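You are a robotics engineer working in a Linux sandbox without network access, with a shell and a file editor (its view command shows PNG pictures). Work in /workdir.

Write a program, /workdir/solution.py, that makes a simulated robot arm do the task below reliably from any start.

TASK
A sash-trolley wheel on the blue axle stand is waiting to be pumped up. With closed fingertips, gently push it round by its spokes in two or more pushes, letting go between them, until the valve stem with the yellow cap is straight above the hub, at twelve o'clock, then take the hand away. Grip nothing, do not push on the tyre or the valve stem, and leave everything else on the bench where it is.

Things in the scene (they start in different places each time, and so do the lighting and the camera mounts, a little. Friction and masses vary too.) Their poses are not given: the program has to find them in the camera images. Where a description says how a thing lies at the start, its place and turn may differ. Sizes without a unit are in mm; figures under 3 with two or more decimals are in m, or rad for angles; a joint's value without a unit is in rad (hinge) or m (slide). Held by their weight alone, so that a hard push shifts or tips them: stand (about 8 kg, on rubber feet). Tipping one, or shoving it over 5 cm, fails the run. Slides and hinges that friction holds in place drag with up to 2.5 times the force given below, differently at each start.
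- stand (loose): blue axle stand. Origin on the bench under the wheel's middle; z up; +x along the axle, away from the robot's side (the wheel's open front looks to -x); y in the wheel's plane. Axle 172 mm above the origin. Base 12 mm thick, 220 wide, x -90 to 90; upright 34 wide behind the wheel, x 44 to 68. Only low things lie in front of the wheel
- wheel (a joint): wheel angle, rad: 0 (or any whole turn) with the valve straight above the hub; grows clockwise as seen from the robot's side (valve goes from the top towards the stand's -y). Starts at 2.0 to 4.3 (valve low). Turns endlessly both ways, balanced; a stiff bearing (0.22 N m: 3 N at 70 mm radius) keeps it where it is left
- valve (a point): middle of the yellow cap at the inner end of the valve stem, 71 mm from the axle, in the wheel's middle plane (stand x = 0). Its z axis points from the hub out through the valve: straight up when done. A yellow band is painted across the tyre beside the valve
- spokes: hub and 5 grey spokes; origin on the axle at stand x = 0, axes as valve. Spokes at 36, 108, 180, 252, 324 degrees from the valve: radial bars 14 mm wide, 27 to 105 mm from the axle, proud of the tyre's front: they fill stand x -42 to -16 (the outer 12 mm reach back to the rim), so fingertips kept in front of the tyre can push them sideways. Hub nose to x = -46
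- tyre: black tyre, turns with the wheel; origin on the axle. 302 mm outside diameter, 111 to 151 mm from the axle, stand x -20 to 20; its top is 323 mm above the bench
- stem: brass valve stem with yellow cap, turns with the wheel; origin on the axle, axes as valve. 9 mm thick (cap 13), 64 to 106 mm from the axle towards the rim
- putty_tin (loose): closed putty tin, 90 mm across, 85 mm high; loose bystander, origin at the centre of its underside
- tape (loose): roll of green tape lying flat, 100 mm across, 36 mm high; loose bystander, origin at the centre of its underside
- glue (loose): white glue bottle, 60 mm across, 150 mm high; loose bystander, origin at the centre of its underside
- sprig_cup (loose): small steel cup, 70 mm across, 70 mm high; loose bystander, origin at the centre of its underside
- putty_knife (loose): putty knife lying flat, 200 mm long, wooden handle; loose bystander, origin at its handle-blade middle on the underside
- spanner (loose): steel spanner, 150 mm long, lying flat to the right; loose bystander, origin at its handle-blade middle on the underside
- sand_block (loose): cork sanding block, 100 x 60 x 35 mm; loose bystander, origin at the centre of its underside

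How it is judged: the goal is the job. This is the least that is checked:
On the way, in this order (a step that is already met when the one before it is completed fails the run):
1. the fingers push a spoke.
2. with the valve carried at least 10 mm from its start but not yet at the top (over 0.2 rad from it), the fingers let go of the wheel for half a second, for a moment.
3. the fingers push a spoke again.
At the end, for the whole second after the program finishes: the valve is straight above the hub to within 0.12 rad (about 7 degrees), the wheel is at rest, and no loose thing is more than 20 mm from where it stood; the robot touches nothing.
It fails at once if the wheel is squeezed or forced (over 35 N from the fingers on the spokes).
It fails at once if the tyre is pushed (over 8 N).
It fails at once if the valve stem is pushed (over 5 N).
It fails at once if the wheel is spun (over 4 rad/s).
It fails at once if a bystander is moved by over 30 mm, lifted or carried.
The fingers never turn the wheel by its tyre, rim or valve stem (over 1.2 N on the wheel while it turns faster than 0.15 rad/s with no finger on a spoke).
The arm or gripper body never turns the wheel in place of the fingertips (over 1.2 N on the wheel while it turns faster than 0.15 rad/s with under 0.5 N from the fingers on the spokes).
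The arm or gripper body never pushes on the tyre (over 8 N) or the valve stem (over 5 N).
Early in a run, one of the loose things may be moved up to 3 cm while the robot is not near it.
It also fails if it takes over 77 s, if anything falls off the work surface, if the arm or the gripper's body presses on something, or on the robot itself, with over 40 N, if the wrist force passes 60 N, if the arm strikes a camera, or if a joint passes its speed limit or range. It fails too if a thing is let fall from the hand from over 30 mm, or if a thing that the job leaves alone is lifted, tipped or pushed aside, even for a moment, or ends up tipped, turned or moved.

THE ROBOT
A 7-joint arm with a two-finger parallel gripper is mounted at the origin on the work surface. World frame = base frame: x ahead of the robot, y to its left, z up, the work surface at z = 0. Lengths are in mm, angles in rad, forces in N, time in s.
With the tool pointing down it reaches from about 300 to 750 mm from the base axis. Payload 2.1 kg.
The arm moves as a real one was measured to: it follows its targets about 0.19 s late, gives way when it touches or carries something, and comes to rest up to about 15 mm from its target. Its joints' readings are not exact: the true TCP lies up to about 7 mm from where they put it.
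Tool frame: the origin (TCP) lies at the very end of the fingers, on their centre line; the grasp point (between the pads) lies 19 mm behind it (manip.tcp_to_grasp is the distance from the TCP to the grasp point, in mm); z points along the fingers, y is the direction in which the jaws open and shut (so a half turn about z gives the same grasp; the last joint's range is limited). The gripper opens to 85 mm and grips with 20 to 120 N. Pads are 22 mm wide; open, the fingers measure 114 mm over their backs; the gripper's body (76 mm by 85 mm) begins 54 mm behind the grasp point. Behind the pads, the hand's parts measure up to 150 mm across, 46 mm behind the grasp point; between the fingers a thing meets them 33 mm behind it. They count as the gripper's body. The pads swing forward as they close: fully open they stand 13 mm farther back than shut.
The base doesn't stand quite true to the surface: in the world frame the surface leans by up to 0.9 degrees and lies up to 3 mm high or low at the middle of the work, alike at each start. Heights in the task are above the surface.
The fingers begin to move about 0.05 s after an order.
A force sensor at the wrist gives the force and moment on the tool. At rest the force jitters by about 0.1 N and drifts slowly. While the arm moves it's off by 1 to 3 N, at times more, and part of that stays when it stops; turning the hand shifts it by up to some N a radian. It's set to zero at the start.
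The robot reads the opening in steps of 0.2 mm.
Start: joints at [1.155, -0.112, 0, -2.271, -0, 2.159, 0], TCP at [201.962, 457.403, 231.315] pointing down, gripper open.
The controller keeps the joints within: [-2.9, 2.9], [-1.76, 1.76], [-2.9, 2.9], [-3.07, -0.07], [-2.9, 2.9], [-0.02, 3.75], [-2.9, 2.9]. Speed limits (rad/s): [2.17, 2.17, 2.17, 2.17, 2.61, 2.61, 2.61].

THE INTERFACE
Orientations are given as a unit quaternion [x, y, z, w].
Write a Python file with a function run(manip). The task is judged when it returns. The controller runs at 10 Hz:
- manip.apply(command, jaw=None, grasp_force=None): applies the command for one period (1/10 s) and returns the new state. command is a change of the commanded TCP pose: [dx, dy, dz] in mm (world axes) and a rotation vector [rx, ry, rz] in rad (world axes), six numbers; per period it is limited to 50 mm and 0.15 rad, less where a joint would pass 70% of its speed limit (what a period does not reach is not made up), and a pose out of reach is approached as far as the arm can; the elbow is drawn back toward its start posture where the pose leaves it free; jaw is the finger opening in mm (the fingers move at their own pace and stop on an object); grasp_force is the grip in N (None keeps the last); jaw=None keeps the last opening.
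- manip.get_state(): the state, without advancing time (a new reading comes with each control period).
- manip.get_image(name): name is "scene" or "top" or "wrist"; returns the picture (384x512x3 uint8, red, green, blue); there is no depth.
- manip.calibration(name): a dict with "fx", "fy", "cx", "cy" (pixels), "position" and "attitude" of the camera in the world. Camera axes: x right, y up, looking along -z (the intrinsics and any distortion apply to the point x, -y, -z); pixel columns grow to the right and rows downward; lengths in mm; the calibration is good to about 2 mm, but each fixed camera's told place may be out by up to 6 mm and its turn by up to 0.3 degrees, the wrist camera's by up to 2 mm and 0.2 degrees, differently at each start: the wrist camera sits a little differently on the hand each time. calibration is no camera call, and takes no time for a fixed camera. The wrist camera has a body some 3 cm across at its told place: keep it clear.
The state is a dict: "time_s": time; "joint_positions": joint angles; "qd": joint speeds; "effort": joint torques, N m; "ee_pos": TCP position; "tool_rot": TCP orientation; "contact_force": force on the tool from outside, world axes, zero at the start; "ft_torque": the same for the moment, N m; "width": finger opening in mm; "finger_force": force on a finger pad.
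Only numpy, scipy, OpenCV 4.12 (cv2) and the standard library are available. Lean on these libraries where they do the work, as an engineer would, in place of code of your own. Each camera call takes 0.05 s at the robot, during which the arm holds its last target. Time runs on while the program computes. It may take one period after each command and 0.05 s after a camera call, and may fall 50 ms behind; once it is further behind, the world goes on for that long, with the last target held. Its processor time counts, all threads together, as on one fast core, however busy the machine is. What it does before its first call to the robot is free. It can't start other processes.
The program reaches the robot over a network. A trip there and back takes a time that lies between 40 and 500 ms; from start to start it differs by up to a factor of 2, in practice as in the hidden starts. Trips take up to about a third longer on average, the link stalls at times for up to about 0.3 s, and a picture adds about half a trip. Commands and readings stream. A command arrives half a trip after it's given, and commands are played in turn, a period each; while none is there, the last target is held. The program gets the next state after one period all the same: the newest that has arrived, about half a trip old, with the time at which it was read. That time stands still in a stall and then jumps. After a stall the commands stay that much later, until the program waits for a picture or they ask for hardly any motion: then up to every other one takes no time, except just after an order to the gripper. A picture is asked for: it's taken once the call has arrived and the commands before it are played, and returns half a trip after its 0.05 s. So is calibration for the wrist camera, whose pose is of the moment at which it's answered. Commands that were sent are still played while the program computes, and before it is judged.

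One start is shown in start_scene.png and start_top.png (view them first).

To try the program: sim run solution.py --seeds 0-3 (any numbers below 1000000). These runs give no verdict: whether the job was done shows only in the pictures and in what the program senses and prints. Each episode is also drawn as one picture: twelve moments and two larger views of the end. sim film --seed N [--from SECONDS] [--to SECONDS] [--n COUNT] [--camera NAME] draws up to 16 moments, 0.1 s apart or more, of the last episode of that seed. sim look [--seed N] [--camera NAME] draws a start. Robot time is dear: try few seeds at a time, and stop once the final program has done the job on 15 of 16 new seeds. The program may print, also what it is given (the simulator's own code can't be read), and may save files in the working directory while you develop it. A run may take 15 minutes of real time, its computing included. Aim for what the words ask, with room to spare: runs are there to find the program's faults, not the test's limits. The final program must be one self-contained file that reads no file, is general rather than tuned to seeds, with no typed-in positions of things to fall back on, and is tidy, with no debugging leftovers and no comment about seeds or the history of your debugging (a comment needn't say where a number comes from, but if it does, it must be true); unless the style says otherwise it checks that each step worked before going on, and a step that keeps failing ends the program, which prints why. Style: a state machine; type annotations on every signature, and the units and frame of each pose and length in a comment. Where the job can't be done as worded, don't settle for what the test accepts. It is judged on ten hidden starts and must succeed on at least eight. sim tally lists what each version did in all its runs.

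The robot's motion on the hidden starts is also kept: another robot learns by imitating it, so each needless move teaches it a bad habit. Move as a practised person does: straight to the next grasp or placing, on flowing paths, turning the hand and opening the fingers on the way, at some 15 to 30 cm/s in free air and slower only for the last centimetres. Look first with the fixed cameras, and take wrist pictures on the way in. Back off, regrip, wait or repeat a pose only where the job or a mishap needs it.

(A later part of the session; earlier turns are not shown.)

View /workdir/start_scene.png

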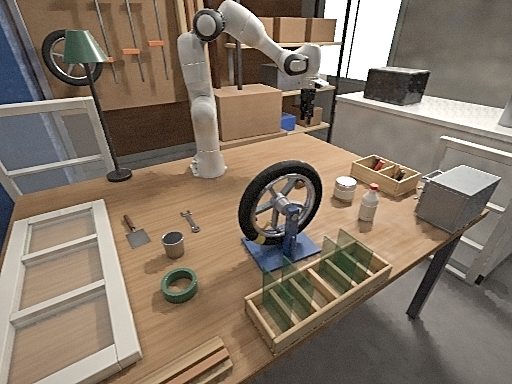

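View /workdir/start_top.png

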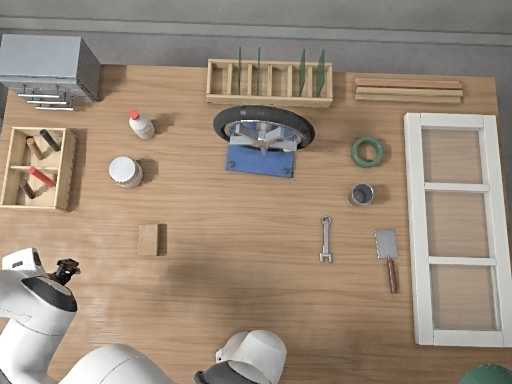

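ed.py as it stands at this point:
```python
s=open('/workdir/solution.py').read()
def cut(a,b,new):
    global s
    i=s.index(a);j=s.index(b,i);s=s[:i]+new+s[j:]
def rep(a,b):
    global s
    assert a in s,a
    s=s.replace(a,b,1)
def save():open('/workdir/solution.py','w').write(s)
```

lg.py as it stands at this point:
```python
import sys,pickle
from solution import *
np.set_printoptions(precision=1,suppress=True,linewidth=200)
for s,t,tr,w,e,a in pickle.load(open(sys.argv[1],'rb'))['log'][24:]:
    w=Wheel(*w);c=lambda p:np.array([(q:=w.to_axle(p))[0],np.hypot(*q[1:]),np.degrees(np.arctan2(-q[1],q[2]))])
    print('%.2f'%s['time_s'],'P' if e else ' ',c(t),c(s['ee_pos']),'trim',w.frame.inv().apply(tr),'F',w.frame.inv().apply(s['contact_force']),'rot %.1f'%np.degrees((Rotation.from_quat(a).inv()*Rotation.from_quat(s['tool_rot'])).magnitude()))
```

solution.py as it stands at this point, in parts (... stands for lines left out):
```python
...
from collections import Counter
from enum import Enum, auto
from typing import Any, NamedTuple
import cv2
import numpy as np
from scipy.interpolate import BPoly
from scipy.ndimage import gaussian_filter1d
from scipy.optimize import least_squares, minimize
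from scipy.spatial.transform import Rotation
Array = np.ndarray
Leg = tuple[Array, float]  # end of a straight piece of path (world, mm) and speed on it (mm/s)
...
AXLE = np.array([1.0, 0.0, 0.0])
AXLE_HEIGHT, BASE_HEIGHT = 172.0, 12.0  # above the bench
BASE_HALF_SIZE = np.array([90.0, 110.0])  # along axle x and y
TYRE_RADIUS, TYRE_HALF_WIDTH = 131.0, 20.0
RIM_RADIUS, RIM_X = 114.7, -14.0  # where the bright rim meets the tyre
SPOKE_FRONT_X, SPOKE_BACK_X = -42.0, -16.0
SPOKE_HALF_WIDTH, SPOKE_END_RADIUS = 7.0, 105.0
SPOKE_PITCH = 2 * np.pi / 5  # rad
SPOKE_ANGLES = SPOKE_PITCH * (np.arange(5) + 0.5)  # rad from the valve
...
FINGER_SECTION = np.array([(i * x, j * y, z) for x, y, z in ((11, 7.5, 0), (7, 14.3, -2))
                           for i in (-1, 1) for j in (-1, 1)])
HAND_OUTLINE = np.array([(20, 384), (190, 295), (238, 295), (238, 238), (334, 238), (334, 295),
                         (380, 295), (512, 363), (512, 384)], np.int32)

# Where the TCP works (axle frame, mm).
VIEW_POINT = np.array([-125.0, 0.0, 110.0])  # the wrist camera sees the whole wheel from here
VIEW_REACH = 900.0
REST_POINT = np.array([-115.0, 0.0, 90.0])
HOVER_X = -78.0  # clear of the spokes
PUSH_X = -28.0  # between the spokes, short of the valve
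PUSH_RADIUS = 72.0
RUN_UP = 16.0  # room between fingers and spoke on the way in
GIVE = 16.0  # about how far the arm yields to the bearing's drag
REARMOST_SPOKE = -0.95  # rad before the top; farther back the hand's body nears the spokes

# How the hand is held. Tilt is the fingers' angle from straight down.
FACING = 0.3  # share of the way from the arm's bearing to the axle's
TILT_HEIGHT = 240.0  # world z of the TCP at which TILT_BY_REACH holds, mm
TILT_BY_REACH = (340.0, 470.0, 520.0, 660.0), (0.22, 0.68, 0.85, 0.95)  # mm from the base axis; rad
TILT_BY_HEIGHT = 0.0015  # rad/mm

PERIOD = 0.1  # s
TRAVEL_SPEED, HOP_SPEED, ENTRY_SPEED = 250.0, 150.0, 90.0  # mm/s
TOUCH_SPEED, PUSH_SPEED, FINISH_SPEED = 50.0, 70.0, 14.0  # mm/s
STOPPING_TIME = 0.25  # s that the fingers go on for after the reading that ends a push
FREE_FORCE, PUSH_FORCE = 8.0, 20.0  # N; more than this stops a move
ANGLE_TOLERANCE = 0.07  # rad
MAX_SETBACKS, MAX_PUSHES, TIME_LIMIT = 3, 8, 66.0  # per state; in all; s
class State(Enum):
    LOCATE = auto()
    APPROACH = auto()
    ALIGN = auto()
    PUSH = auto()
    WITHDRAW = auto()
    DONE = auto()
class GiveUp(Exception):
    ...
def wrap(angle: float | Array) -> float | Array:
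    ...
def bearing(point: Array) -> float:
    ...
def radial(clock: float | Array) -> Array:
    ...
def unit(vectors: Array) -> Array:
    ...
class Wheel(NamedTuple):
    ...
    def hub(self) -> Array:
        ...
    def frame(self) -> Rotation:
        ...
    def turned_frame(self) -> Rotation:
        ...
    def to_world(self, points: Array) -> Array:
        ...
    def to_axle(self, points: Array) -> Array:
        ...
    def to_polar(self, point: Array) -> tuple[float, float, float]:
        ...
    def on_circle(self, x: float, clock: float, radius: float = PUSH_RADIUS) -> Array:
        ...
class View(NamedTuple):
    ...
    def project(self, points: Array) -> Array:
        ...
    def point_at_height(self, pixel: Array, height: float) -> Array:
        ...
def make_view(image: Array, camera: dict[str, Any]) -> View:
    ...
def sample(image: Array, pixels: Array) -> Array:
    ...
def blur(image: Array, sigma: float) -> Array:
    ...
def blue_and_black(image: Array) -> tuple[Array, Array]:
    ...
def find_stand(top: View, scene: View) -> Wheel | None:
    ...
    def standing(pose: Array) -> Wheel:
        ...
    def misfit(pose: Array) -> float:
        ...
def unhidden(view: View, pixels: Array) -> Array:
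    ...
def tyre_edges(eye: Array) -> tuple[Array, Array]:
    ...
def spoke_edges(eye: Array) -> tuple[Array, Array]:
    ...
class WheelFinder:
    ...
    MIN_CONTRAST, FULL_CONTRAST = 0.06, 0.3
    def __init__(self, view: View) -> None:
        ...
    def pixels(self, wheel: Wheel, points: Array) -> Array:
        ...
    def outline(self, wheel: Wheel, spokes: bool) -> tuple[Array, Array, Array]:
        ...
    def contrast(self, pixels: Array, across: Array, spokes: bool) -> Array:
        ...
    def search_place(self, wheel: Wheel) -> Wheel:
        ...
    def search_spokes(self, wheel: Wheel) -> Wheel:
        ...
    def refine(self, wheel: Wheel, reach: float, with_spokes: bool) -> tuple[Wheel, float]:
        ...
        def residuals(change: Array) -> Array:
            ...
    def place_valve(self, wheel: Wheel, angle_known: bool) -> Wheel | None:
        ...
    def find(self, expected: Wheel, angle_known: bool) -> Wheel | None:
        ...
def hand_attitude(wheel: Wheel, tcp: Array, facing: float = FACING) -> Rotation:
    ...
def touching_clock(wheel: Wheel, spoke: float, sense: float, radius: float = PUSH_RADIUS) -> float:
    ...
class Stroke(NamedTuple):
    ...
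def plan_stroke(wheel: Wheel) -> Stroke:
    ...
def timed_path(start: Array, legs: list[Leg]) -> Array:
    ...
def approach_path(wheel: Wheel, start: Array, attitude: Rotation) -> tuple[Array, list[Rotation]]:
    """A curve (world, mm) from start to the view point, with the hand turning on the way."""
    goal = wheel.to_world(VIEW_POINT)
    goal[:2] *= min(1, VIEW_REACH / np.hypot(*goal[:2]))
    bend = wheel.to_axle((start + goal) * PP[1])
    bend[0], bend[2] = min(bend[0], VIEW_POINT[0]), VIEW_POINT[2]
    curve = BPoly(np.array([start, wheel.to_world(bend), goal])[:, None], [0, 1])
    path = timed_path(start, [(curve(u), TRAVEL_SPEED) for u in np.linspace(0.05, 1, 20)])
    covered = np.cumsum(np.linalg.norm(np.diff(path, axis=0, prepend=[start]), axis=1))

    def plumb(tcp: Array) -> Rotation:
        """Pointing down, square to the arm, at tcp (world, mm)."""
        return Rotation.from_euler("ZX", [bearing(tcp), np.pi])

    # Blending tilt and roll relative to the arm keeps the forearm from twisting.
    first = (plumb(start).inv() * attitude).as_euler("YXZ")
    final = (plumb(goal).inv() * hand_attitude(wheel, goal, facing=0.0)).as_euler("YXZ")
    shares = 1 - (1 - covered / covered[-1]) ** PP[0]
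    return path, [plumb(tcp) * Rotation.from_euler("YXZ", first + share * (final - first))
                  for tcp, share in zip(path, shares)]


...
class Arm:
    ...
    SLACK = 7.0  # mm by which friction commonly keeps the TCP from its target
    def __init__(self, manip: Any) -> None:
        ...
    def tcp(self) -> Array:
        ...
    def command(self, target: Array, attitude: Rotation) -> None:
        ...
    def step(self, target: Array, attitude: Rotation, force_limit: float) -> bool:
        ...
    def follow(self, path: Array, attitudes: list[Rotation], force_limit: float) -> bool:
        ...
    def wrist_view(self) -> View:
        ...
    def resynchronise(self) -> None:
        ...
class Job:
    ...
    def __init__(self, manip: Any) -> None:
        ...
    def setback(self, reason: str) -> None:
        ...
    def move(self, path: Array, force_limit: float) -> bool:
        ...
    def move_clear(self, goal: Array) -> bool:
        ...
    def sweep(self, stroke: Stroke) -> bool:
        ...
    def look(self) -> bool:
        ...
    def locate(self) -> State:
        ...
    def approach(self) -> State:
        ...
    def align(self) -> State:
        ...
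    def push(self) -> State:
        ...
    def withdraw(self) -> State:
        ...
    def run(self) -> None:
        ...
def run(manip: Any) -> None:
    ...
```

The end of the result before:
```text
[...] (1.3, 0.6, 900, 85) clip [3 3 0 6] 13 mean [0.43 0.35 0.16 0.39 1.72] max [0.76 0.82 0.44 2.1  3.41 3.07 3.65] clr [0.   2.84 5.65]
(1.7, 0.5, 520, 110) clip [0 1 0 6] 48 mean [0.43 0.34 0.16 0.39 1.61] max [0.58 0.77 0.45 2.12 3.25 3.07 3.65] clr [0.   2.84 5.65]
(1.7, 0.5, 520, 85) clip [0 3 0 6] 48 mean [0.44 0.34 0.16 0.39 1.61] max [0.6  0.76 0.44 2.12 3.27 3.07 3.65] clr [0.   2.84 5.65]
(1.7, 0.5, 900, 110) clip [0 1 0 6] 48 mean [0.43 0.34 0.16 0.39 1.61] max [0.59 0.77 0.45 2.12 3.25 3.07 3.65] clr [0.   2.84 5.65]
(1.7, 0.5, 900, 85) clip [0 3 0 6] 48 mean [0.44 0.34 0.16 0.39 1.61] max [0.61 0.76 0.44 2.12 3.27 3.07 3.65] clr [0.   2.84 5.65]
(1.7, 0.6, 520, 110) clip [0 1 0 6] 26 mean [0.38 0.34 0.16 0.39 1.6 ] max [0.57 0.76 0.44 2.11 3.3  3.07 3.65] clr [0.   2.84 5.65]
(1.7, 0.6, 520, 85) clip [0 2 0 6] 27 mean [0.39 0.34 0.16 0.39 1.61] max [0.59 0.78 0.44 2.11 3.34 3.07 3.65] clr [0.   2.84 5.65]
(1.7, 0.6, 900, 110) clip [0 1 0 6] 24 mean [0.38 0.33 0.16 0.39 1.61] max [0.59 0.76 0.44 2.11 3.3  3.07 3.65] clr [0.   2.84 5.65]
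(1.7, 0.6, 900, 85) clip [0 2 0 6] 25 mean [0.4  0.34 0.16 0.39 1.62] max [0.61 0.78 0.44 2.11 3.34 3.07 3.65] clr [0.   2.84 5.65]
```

```bash
cd /workdir; python3 - <<'E'
from ed import *
rep("** PP[0]","** 1.35  # the wrist straightens before the arm stretches")
rep("PP[1])","0.63)  # bowed outwards, lest the elbow fold right up")
rep("    goal[:2] *= min(1, VIEW_REACH / np.hypot(*goal[:2]))\n","")
rep("VIEW_REACH = 900.0\n","")
rep("-115.0, 0.0, 90.0])","-115.0, 0.0, 130.0])  # where the hand is taken away to")
rep("FACING = 0.3","FACING = 0.25")
save()
E
python3 plan3.py "[(0,0,0,110)]" | head -1; cat solution.py tail.py > dev.py; sim run dev.py --seeds 3-5
```

```text
(0, 0, 0, 110) clip [1 1 0 3] 12 mean [0.41 0.34 0.16 0.4  1.74] max [0.7  0.75 0.45 1.97 3.39 3.07 3.66] clr [0.   2.84 5.65]
seed 3: ran (18.64 s, 0.16 s of it while the program computed)
  peaks (forces smoothed over 0.04 s; joint_speed as a share of its limit): {'wrist_N': 7.46, 'joint_speed': 0.45}
  printed:
    t3.8 m0.95 [639.27  -9.86 174.86   0.39   0.01   2.47] d [22.57 -4.93  2.86 -0.02  0.01  2.47] err [-4.7   2.25 -4.72]
    t5.7 m0.73 [637.59 -10.08 175.76   0.39  -0.     2.46] d [-1.68 -0.23  0.9  -0.   -0.01 -0.01] err [-4.54  2.39 -3.61]
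    t10.9 m0.87 [638.04 -10.07 175.46   0.39   0.     1.24] d [ 0.45  0.01 -0.3   0.    0.    0.01] err [-2.51  6.28 -1.8 ]
    t16.9 m0.94 [638.1   -9.48 173.7    0.39   0.01   0.03] d [ 0.07  0.59 -1.76  0.    0.    0.03] err [ 6.11 -1.8  -3.84]
    Done: valve +0.027 rad from the top after 2 pushes.
    skew 0.41 depth [-27.77 -26.95 -25.56] r [61.63 66.17 67.71] F [6.32 8.15] q3 travel 1.5 q4 -3.00 q6 3.59
    d/r_638_-9.pkl
seed 4: ran (18.02 s, 0.22 s of it while the program computed)
  peaks (forces smoothed over 0.04 s; joint_speed as a share of its limit): {'wrist_N': 6.21, 'joint_speed': 0.34}
  printed:
    t3.7 m0.88 [659.83 -36.77 173.75  -0.62   0.     2.61] d [27.01 -4.68  1.75  0.01  0.    2.61] err [-2.96 -1.99 -4.39]
    t5.9 m0.80 [658.69 -36.74 175.8   -0.63  -0.     2.59] d [-1.14  0.03  2.04 -0.01 -0.   -0.01] err [-5.1  -0.9  -3.36]
    t11.0 m0.86 [659.06 -36.62 175.75  -0.62  -0.     1.2 ] d [ 0.36  0.12 -0.04  0.   -0.   -0.1 ] err [ 3.86  3.91 -4.93]
    t16.2 m0.95 [660.94 -37.91 174.19  -0.62  -0.    -0.06] d [ 1.88 -1.29 -1.56  0.01 -0.   -0.06] err [ 5.02  3.64 -3.74]
    Done: valve -0.065 rad from the top after 2 pushes.
    skew -0.56 depth [-81.47 -30.28 -28.83] r [58.42 67.03 75.2 ] F [4.31 6.41] q3 travel 1.2 q4 -2.89 q6 3.61
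    d/r_660_-37.pkl
seed 5: ran (18.71 s, 0.22 s of it while the program computed)
  peaks (forces smoothed over 0.04 s; joint_speed as a share of its limit): {'wrist_N': 6.4, 'joint_speed': 0.61}
  printed:
    t3.9 m0.94 [574.47 -61.38 172.89  -0.     0.     2.46] d [ 3.08 -0.25  0.89 -0.01  0.    2.46] err [-3.3   1.67 -2.51]
    t5.8 m0.84 [549.37 -47.91 172.04  -0.     0.     2.45] d [-25.1   13.48  -0.85  -0.     0.    -0.01] err [-5.58  1.64 -3.39]
    t11.2 m0.98 [547.93 -48.06 172.7    0.     0.     1.17] d [-1.44 -0.16  0.65  0.   -0.   -0.06] err [-4.9   2.27 -2.79]
    t16.8 m0.96 [548.06 -49.23 172.08  -0.     0.     0.02] d [ 0.13 -1.16 -0.62 -0.01 -0.    0.02] err [ 5.31 -3.41 -1.42]
    Done: valve +0.017 rad from the top after 2 pushes.
    skew 0.08 depth [-28.18 -23.84 -22.71] r [60.61 67.7  70.63] F [5.21 7.35] q3 travel 2.6 q4 -2.95 q6 3.54
    d/r_548_-49.pkl
seed 3 drawn, picture: /workdir/pics/film_20_3.png
seed 4 drawn, picture: /workdir/pics/film_20_4.png
seed 5 drawn, picture: /workdir/pics/film_20_5.png
3 run
```

```bash
cd /workdir; python3 lg.py d/r_660_-37.pkl | sed 's/trim \[[^]]*\]//' | tail -n +24; cat > bias.py <<'E'
import sys,pickle
from solution import *
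np.set_printoptions(precision=3,suppress=True,linewidth=200)
for f in sys.argv[1:]:
    D=pickle.load(open(f,'rb'));L=D['log'];I=[i for i in range(len(L)-1) if L[i][4] and not L[i+1][4]]
    for i in I:
        k=Stroke(*L[i][4]);w=Wheel(*L[i-1][3]);P=np.array([w.to_polar(l[0]['ee_pos']) for l in L[i:i+7]])
        ov=np.array([k.sense*(p[2]-touching_clock(w,k.spoke_goal,k.sense,p[1])) for p in P]);j=ov.argmax()
        v=[v for v in D['views'] if v[3] and np.allclose(v[1][:3],w[:3])][0]
        me=k.sense*wrap(v[3][5]-w.angle-k.turn)
        print(f,'sense %+d last %d goal %.2f skew %+.2f x %.1f r %.1f F %.1f| at stop %+.3f max %+.3f measured %+.3f bias %+.3f'%(k.sense,k.last,abs(k.spoke_goal),w.yaw-bearing(w.hub),P[j,0],P[j,1],np.linalg.norm(L[i][0]['contact_force']-L[i+10][0]['contact_force']),ov[0],ov[j],me,me-ov[j]))
E
python3 bias.py d/r_638_-9.pkl d/r_660_-37.pkl d/r_548_-49.pkl
cat > ov.py <<'E'
import sys,pickle
from solution import *
O=[]
for f in sys.argv[1:]:
    for v,e,k,r in pickle.load(open(f,'rb'))['views']:
        F=WheelFinder(View(*v));o=v[0].copy()
        for sp in(False,True):
            for u in F.outline(Wheel(*(r or e)),sp)[1]:cv2.circle(o,tuple(np.round(u).astype(int)),1,(255,0,0) if r else (0,255,0),-1)
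        O.append(o)
O+=[o*0]*(-len(O)%4)
cv2.imwrite('a.png',np.vstack([np.hstack(O[i:i+4]) for i in range(0,len(O),4)])[...,::-1])
E
python3 ov.py d/r_638_-9.pkl d/r_660_-37.pkl d/r_548_-49.pkl
```

View /workdir/a.png

```text
5.56   [-78.   72.   77.1] [-82.8  73.5  79.9]  F [-0.9  2.6 -0.9] rot 1.2
6.10 P [-75.2  71.8  78.3] [-81.5  72.   81.2]  F [-1.1  2.4 -0.9] rot 1.3
6.19 P [-71.8  71.8  77.7] [-81.5  72.   81.2]  F [-1.1  2.2 -0.9] rot 1.5
6.30 P [-65.2  71.9  76.9] [-81.   72.3  81. ]  F [-1.1  2.1 -0.7] rot 1.9
6.39 P [-56.7  72.   76.3] [-79.8  72.7  80.5]  F [-1.   2.  -0.7] rot 2.2
6.50 P [-47.9  72.   76.1] [-76.3  73.1  79.2]  F [-1.5  2.4 -0.9] rot 2.4
6.59 P [-39.3  72.   76.1] [-71.1  73.5  78. ]  F [-1.6  2.  -0.8] rot 2.5
6.70 P [-32.6  72.   76.1] [-62.9  74.1  76.8]  F [-0.7  2.1 -0.8] rot 2.4
6.78 P [-29.1  72.   76.1] [-56.1  74.5  76.5]  F [-1.2  2.2 -1.2] rot 2.2
6.89 P [-28.   72.   72.1] [-47.3  74.8  76.6]  F [-0.8  2.6 -0.4] rot 2.2
6.99 P [-28.   72.   68.1] [-40.5  74.7  77.1]  F [-0.1  2.6 -0.7] rot 2.3
7.09 P [-28.   72.   64.1] [-35.8  74.2  77. ]  F [-0.4  1.9 -1.2] rot 2.4
7.19 P [-28.   72.1  60.1] [-33.3  73.   75.1]  F [-0.5  2.  -1.1] rot 2.5
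7.30 P [-27.4  72.7  54.6] [-31.8  71.3  71.8]  F [-0.3  2.5 -0.6] rot 2.9
7.40 P [-26.9  73.7  49. ] [-30.9  69.7  68.8]  F [-0.9  2.1 -0.8] rot 3.3
7.49 P [-26.6  74.   43.4] [-29.9  68.4  65.6]  F [-1.2  1.4 -1.4] rot 3.7
7.60 P [-26.3  74.4  37.9] [-29.9  68.2  64.8]  F [-0.9  0.6 -4.2] rot 4.3
7.70 P [-26.1  74.9  32.3] [-29.8  67.7  63.9]  F [-1.3 -0.  -4.5] rot 4.9
7.79 P [-25.9  75.4  26.7] [-29.8  66.6  61.4]  F [-1.4 -0.2 -4.5] rot 5.3
7.89 P [-25.7  76.1  21.2] [-29.9  64.7  56.6]  F [-1.4  0.3 -4.9] rot 5.5
8.00 P [-25.4  76.9  15.6] [-30.1  62.2  49.7]  F [-1.7  0.8 -5.2] rot 5.5
8.09 P [-25.2  78.1  10. ] [-30.1  60.4  43.4]  F [-0.7 -0.3 -6.4] rot 5.5
8.18 P [-24.9  79.5   4.4] [-30.2  59.4  38.3]  F [-1.  -0.9 -5.5] rot 5.7
8.29 P [-24.7  79.8  -1.1] [-30.4  59.   31.4]  F [-1.4 -1.  -5.3] rot 5.5
8.39 P [-24.4  79.8  -6.7] [-30.5  59.5  25.4]  F [-1.7 -1.5 -5.5] rot 5.2
8.49 P [-24.1  79.8 -12.3] [-30.3  61.   19. ]  F [-1.4 -1.5 -4.6] rot 4.8
8.58 P [-23.8  79.8 -16.5] [-30.   63.1  13.1]  F [-0.7 -2.6 -4.2] rot 4.3
8.70 P [-23.6  79.8 -20.4] [-29.7  64.7   5.9]  F [-0.9 -2.2 -3.6] rot 3.7
8.79 P [-23.4  79.8 -24.4] [-29.7  64.3   0.9]  F [-1.3 -2.4 -2.9] rot 3.4
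8.90 P [-23.2  79.8 -28.4] [-29.7  63.2  -4.3]  F [-2.  -2.3 -2.5] rot 3.1
9.00 P [-23.   79.8 -32.4] [-29.7  62.2  -9. ]  F [-1.8 -2.8 -2.8] rot 2.7
9.09   [-23.6  79.  -31.2] [-29.6  61.8 -13.1]  F [-1.9 -3.  -1.7] rot 2.5
9.18   [-25.6  76.9 -27.4] [-29.2  62.  -16.8]  F [-2.4 -3.  -1.3] rot 2.2
9.29   [-29.6  73.9 -20. ] [-28.4  62.9 -21.3]  F [-1.3 -1.5 -1.2] rot 1.6
9.40   [-36.2  72.2 -11.6] [-28.  64. -23.]  F [-1.1 -0.2 -1.1] rot 1.2
9.48   [-46.4  71.9  -6.3] [-27.7  64.7 -22.7]  F [-0.7  2.2 -0.3] rot 0.8
9.60   [-59.1  71.5  -4.2] [-27.6  65.5 -21.8]  F [-0.5  2.8 -0.5] rot 0.5
9.68   [-70.2  69.3  -1.5] [-29.2  64.7 -19.3]  F [-0.2  2.5 -0.3] rot 1.1
9.80   [-76.1  64.4   5.1] [-36.6  63.3 -15. ]  F [ 0.4  1.7 -0.2] rot 1.6
9.89   [-77.8  59.   16.4] [-46.2  62.8 -12.6]  F [-0.8  1.4 -0.1] rot 2.6
10.00   [-78.   56.3  30.9] [-58.3  61.   -9.2]  F [-1.2  2.   0.1] rot 3.9
10.08   [-78.   57.4  46. ] [-65.5  57.7  -4.2]  F [-2.1  2.5 -0.5] rot 5.0
10.18   [-78.   61.9  59. ] [-70.2  52.9   5.5]  F [-1.3  2.3  0. ] rot 5.5
10.30   [-78.   67.4  67.8] [-72.6  48.   25.9]  F [-1.1  2.4 -0.9] rot 4.9
10.39   [-78.   70.8  71.8] [-73.1  48.4  43. ]  F [-1.   2.5 -1.3] rot 4.0
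10.47   [-78.  72.  73.] [-73.2  52.3  56.5]  F [-1.   1.7 -1.2] rot 3.0
10.59   [-78.  72.  73.] [-73.3  60.   68.8]  F [-1.   1.4 -1.3] rot 1.6
10.69   [-78.  72.  73.] [-73.6  64.8  73.9]  F [-0.8  1.4 -0.9] rot 1.0
10.80   [-78.  72.  73.] [-74.   66.8  75.8]  F [-0.6  1.8 -0.8] rot 0.8
11.17 P [-76.8  71.8  72.4] [-74.6  67.   76. ]  F [-0.8  2.1 -0.5] rot 0.6
11.27 P [-73.2  71.7  70.6] [-74.6  67.   76. ]  F [-0.8  2.4 -0.5] rot 0.5
11.38 P [-66.7  71.8  68.1] [-74.5  67.1  76. ]  F [-1.2  2.4 -0.5] rot 0.8
11.46 P [-58.7  71.9  66.2] [-74.3  67.4  76.1]  F [-0.9  2.4 -0.6] rot 1.2
11.57 P [-50.   72.   65.5] [-73.3  68.3  75.8]  F [-1.2  2.1 -1.2] rot 1.6
11.68 P [-41.3  72.   65.3] [-69.7  69.4  73.4]  F [-0.8  2.3 -1.1] rot 1.7
11.78 P [-34.   72.   65.3] [-64.   71.2  69.7]  F [-1.1  2.3 -1. ] rot 1.7
11.87 P [-29.6  72.   65.3] [-57.6  73.   66.6]  F [-1.1  1.9 -0.2] rot 1.5
11.97 P [-28.   72.   61.4] [-50.1  74.6  65. ]  F [-0.9  2.1 -0. ] rot 1.2
12.07 P [-28.   72.   57.4] [-43.2  75.2  65. ]  F [-0.7  2.4 -0.8] rot 1.1
12.16 P [-28.   72.   53.4] [-38.5  75.   65.1]  F [-0.8  2.2 -0.7] rot 1.4
12.27 P [-28.   72.1  49.4] [-35.2  73.9  63.4]  F [-1.   2.8 -1.2] rot 1.6
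12.30 P [-27.1  72.6  43.8] [-34.4  73.8  62.5]  F [-0.7  1.8 -1.2] rot 2.3
12.47 P [-27.1  73.5  38.3] [-31.   73.5  57.8]  F [-0.8  2.1 -0.6] rot 2.5
12.57 P [-26.8  73.3  32.7] [-29.8  73.1  55.3]  F [-1.   2.1 -0.8] rot 3.1
12.68 P [-26.6  73.2  27.1] [-29.4  72.6  53.8]  F [-1.4  0.6 -2.3] rot 3.8
12.78 P [-26.4  73.1  21.6] [-29.4  72.3  53.1]  F [-1.9 -1.  -2.8] rot 4.5
12.86 P [-26.2  73.1  16. ] [-29.3  71.5  51.6]  F [-3.3 -1.8 -2.2] rot 5.0
12.97 P [-26.1  73.2  10.4] [-29.3  69.9  47.4]  F [-4.7 -2.6 -0.5] rot 5.1
13.07 P [-25.9  73.4   4.9] [-29.5  68.1  41.4]  F [-1.3 -0.5 -4.1] rot 4.9
13.16 P [-25.7  73.9  -0.7] [-29.8  67.   36.7]  F [ 0.2 -0.3 -5.3] rot 5.0
13.25 P [-25.5  74.5  -6.3] [-30.   66.   31.6]  F [-0.7 -0.5 -4.6] rot 4.9
13.37 P [-25.2  75.2 -11.9] [-30.2  64.6  25.4]  F [-1.2 -0.9 -4.6] rot 4.7
13.46 P [-25.   76.1 -17.4] [-30.3  63.3  20.6]  F [-1.  -1.4 -4.2] rot 4.6
13.57 P [-24.7  77.1 -23. ] [-30.4  61.7  14.4]  F [-1.7 -1.8 -4.3] rot 4.3
13.67 P [-24.4  78.3 -26.6] [-30.4  60.6   9.1]  F [-2.1 -2.1 -3.6] rot 4.1
13.77 P [-24.1  79.7 -29.1] [-30.4  59.6   3.3]  F [-2.6 -3.5 -3.7] rot 3.7
13.87 P [-23.9  79.8 -30.7] [-30.4  58.4  -2.4]  F [-2.4 -3.3 -3.7] rot 3.3
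13.97 P [-23.6  79.8 -31.8] [-29.9  58.6  -8.7]  F [-2.2 -2.3 -1.9] rot 2.8
14.07 P [-23.3  79.8 -33. ] [-28.8  60.7 -13.7]  F [-1.2 -1.5 -1.9] rot 2.4
14.18 P [-23.2  79.8 -34.1] [-27.8  63.6 -18.2]  F [-1.1 -1.5 -1.3] rot 2.0
14.28   [-24.2  78.9 -32.7] [-27.1  65.1 -20.8]  F [-1.6 -1.9 -1.3] rot 1.7
14.37   [-27.1  76.6 -28.8] [-26.8  65.6 -22.4]  F [-1.8 -2.1 -0.7] rot 1.5
14.46   [-33.1  73.9 -22.2] [-26.8  65.5 -23.5]  F [-1.8 -2.2 -0.7] rot 1.0
14.57   [-42.7  72.5 -16.5] [-26.8  65.3 -24.2]  F [-1.5 -1.3 -1.1] rot 0.8
14.68   [-55.6  72.4 -14. ] [-26.6  65.6 -24. ]  F [-1.6  0.5 -0.5] rot 0.9
14.77   [-69.   74.2 -12.7] [-26.8  65.6 -23.9]  F [ 0.   1.5 -0.7] rot 1.5
14.88   [-80.3  79.9 -10.5] [-29.9  65.5 -23.3]  F [ 0.2  2.4 -1.1] rot 1.8
14.97   [-89.2  89.6  -7.4] [-37.2  65.5 -22.9]  F [-0.6  2.1 -0.9] rot 2.2
15.07   [-97.  101.2  -4.7] [-48.3  66.4 -22. ]  F [-0.8  2.1 -1.2] rot 2.8
15.18   [-104.4  112.9   -2.5] [-61.2  69.5 -19.8]  F [-1.   2.5 -1.9] rot 3.3
15.26   [-110.5  122.6   -1. ] [-70.3  74.6 -17.1]  F [-0.5  2.3 -0.6] rot 3.6
15.38   [-113.8  128.1   -0.2] [-80.9  85.7 -12.7]  F [-0.6  2.3 -0.8] rot 3.1
15.47   [-115.  130.    0.] [-88.1  96.6  -9.5]  F [-1.4  2.  -0.3] rot 2.3
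15.57   [-115.  130.    0.] [-96.  108.7  -7.1]  F [-1.   1.6 -0.2] rot 1.3
15.66   [-115.  130.    0.] [-102.6  118.1   -5.7]  F [-1.2  1.7 -0.5] rot 0.5
15.77   [-115.  130.    0.] [-107.7  125.4   -4.4]  F [-1.4  1.7 -0.1] rot 0.3
15.87   [-115.  130.    0.] [-109.9  127.9   -3.3]  F [-0.8  2.  -0.1] rot 0.5
15.97   [-115.  130.    0.] [-110.3  127.8   -2.5]  F [-1.3  2.1 -0.8] rot 0.5
d/r_638_-9.pkl sense -1 last 0 goal 0.66 skew +0.40 x -25.3 r 66.0 F 6.0| at stop -0.162 max +0.044 measured -0.009 bias -0.054
d/r_638_-9.pkl sense -1 last 1 goal 0.63 skew +0.40 x -25.8 r 66.6 F 5.7| at stop -0.033 max +0.022 measured -0.027 bias -0.049
d/r_660_-37.pkl sense -1 last 0 goal 0.59 skew -0.57 x -28.0 r 64.0 F 5.6| at stop -0.150 max +0.085 measured +0.100 bias +0.015
d/r_660_-37.pkl sense -1 last 1 goal 0.63 skew -0.57 x -26.8 r 65.3 F 4.0| at stop -0.039 max +0.058 measured +0.065 bias +0.007
d/r_548_-49.pkl sense -1 last 0 goal 0.66 skew +0.09 x -24.2 r 71.2 F 4.9| at stop -0.119 max +0.099 measured +0.056 bias -0.043
d/r_548_-49.pkl sense -1 last 1 goal 0.63 skew +0.09 x -25.1 r 71.3 F 3.6| at stop -0.030 max +0.026 measured -0.017 bias -0.043
```

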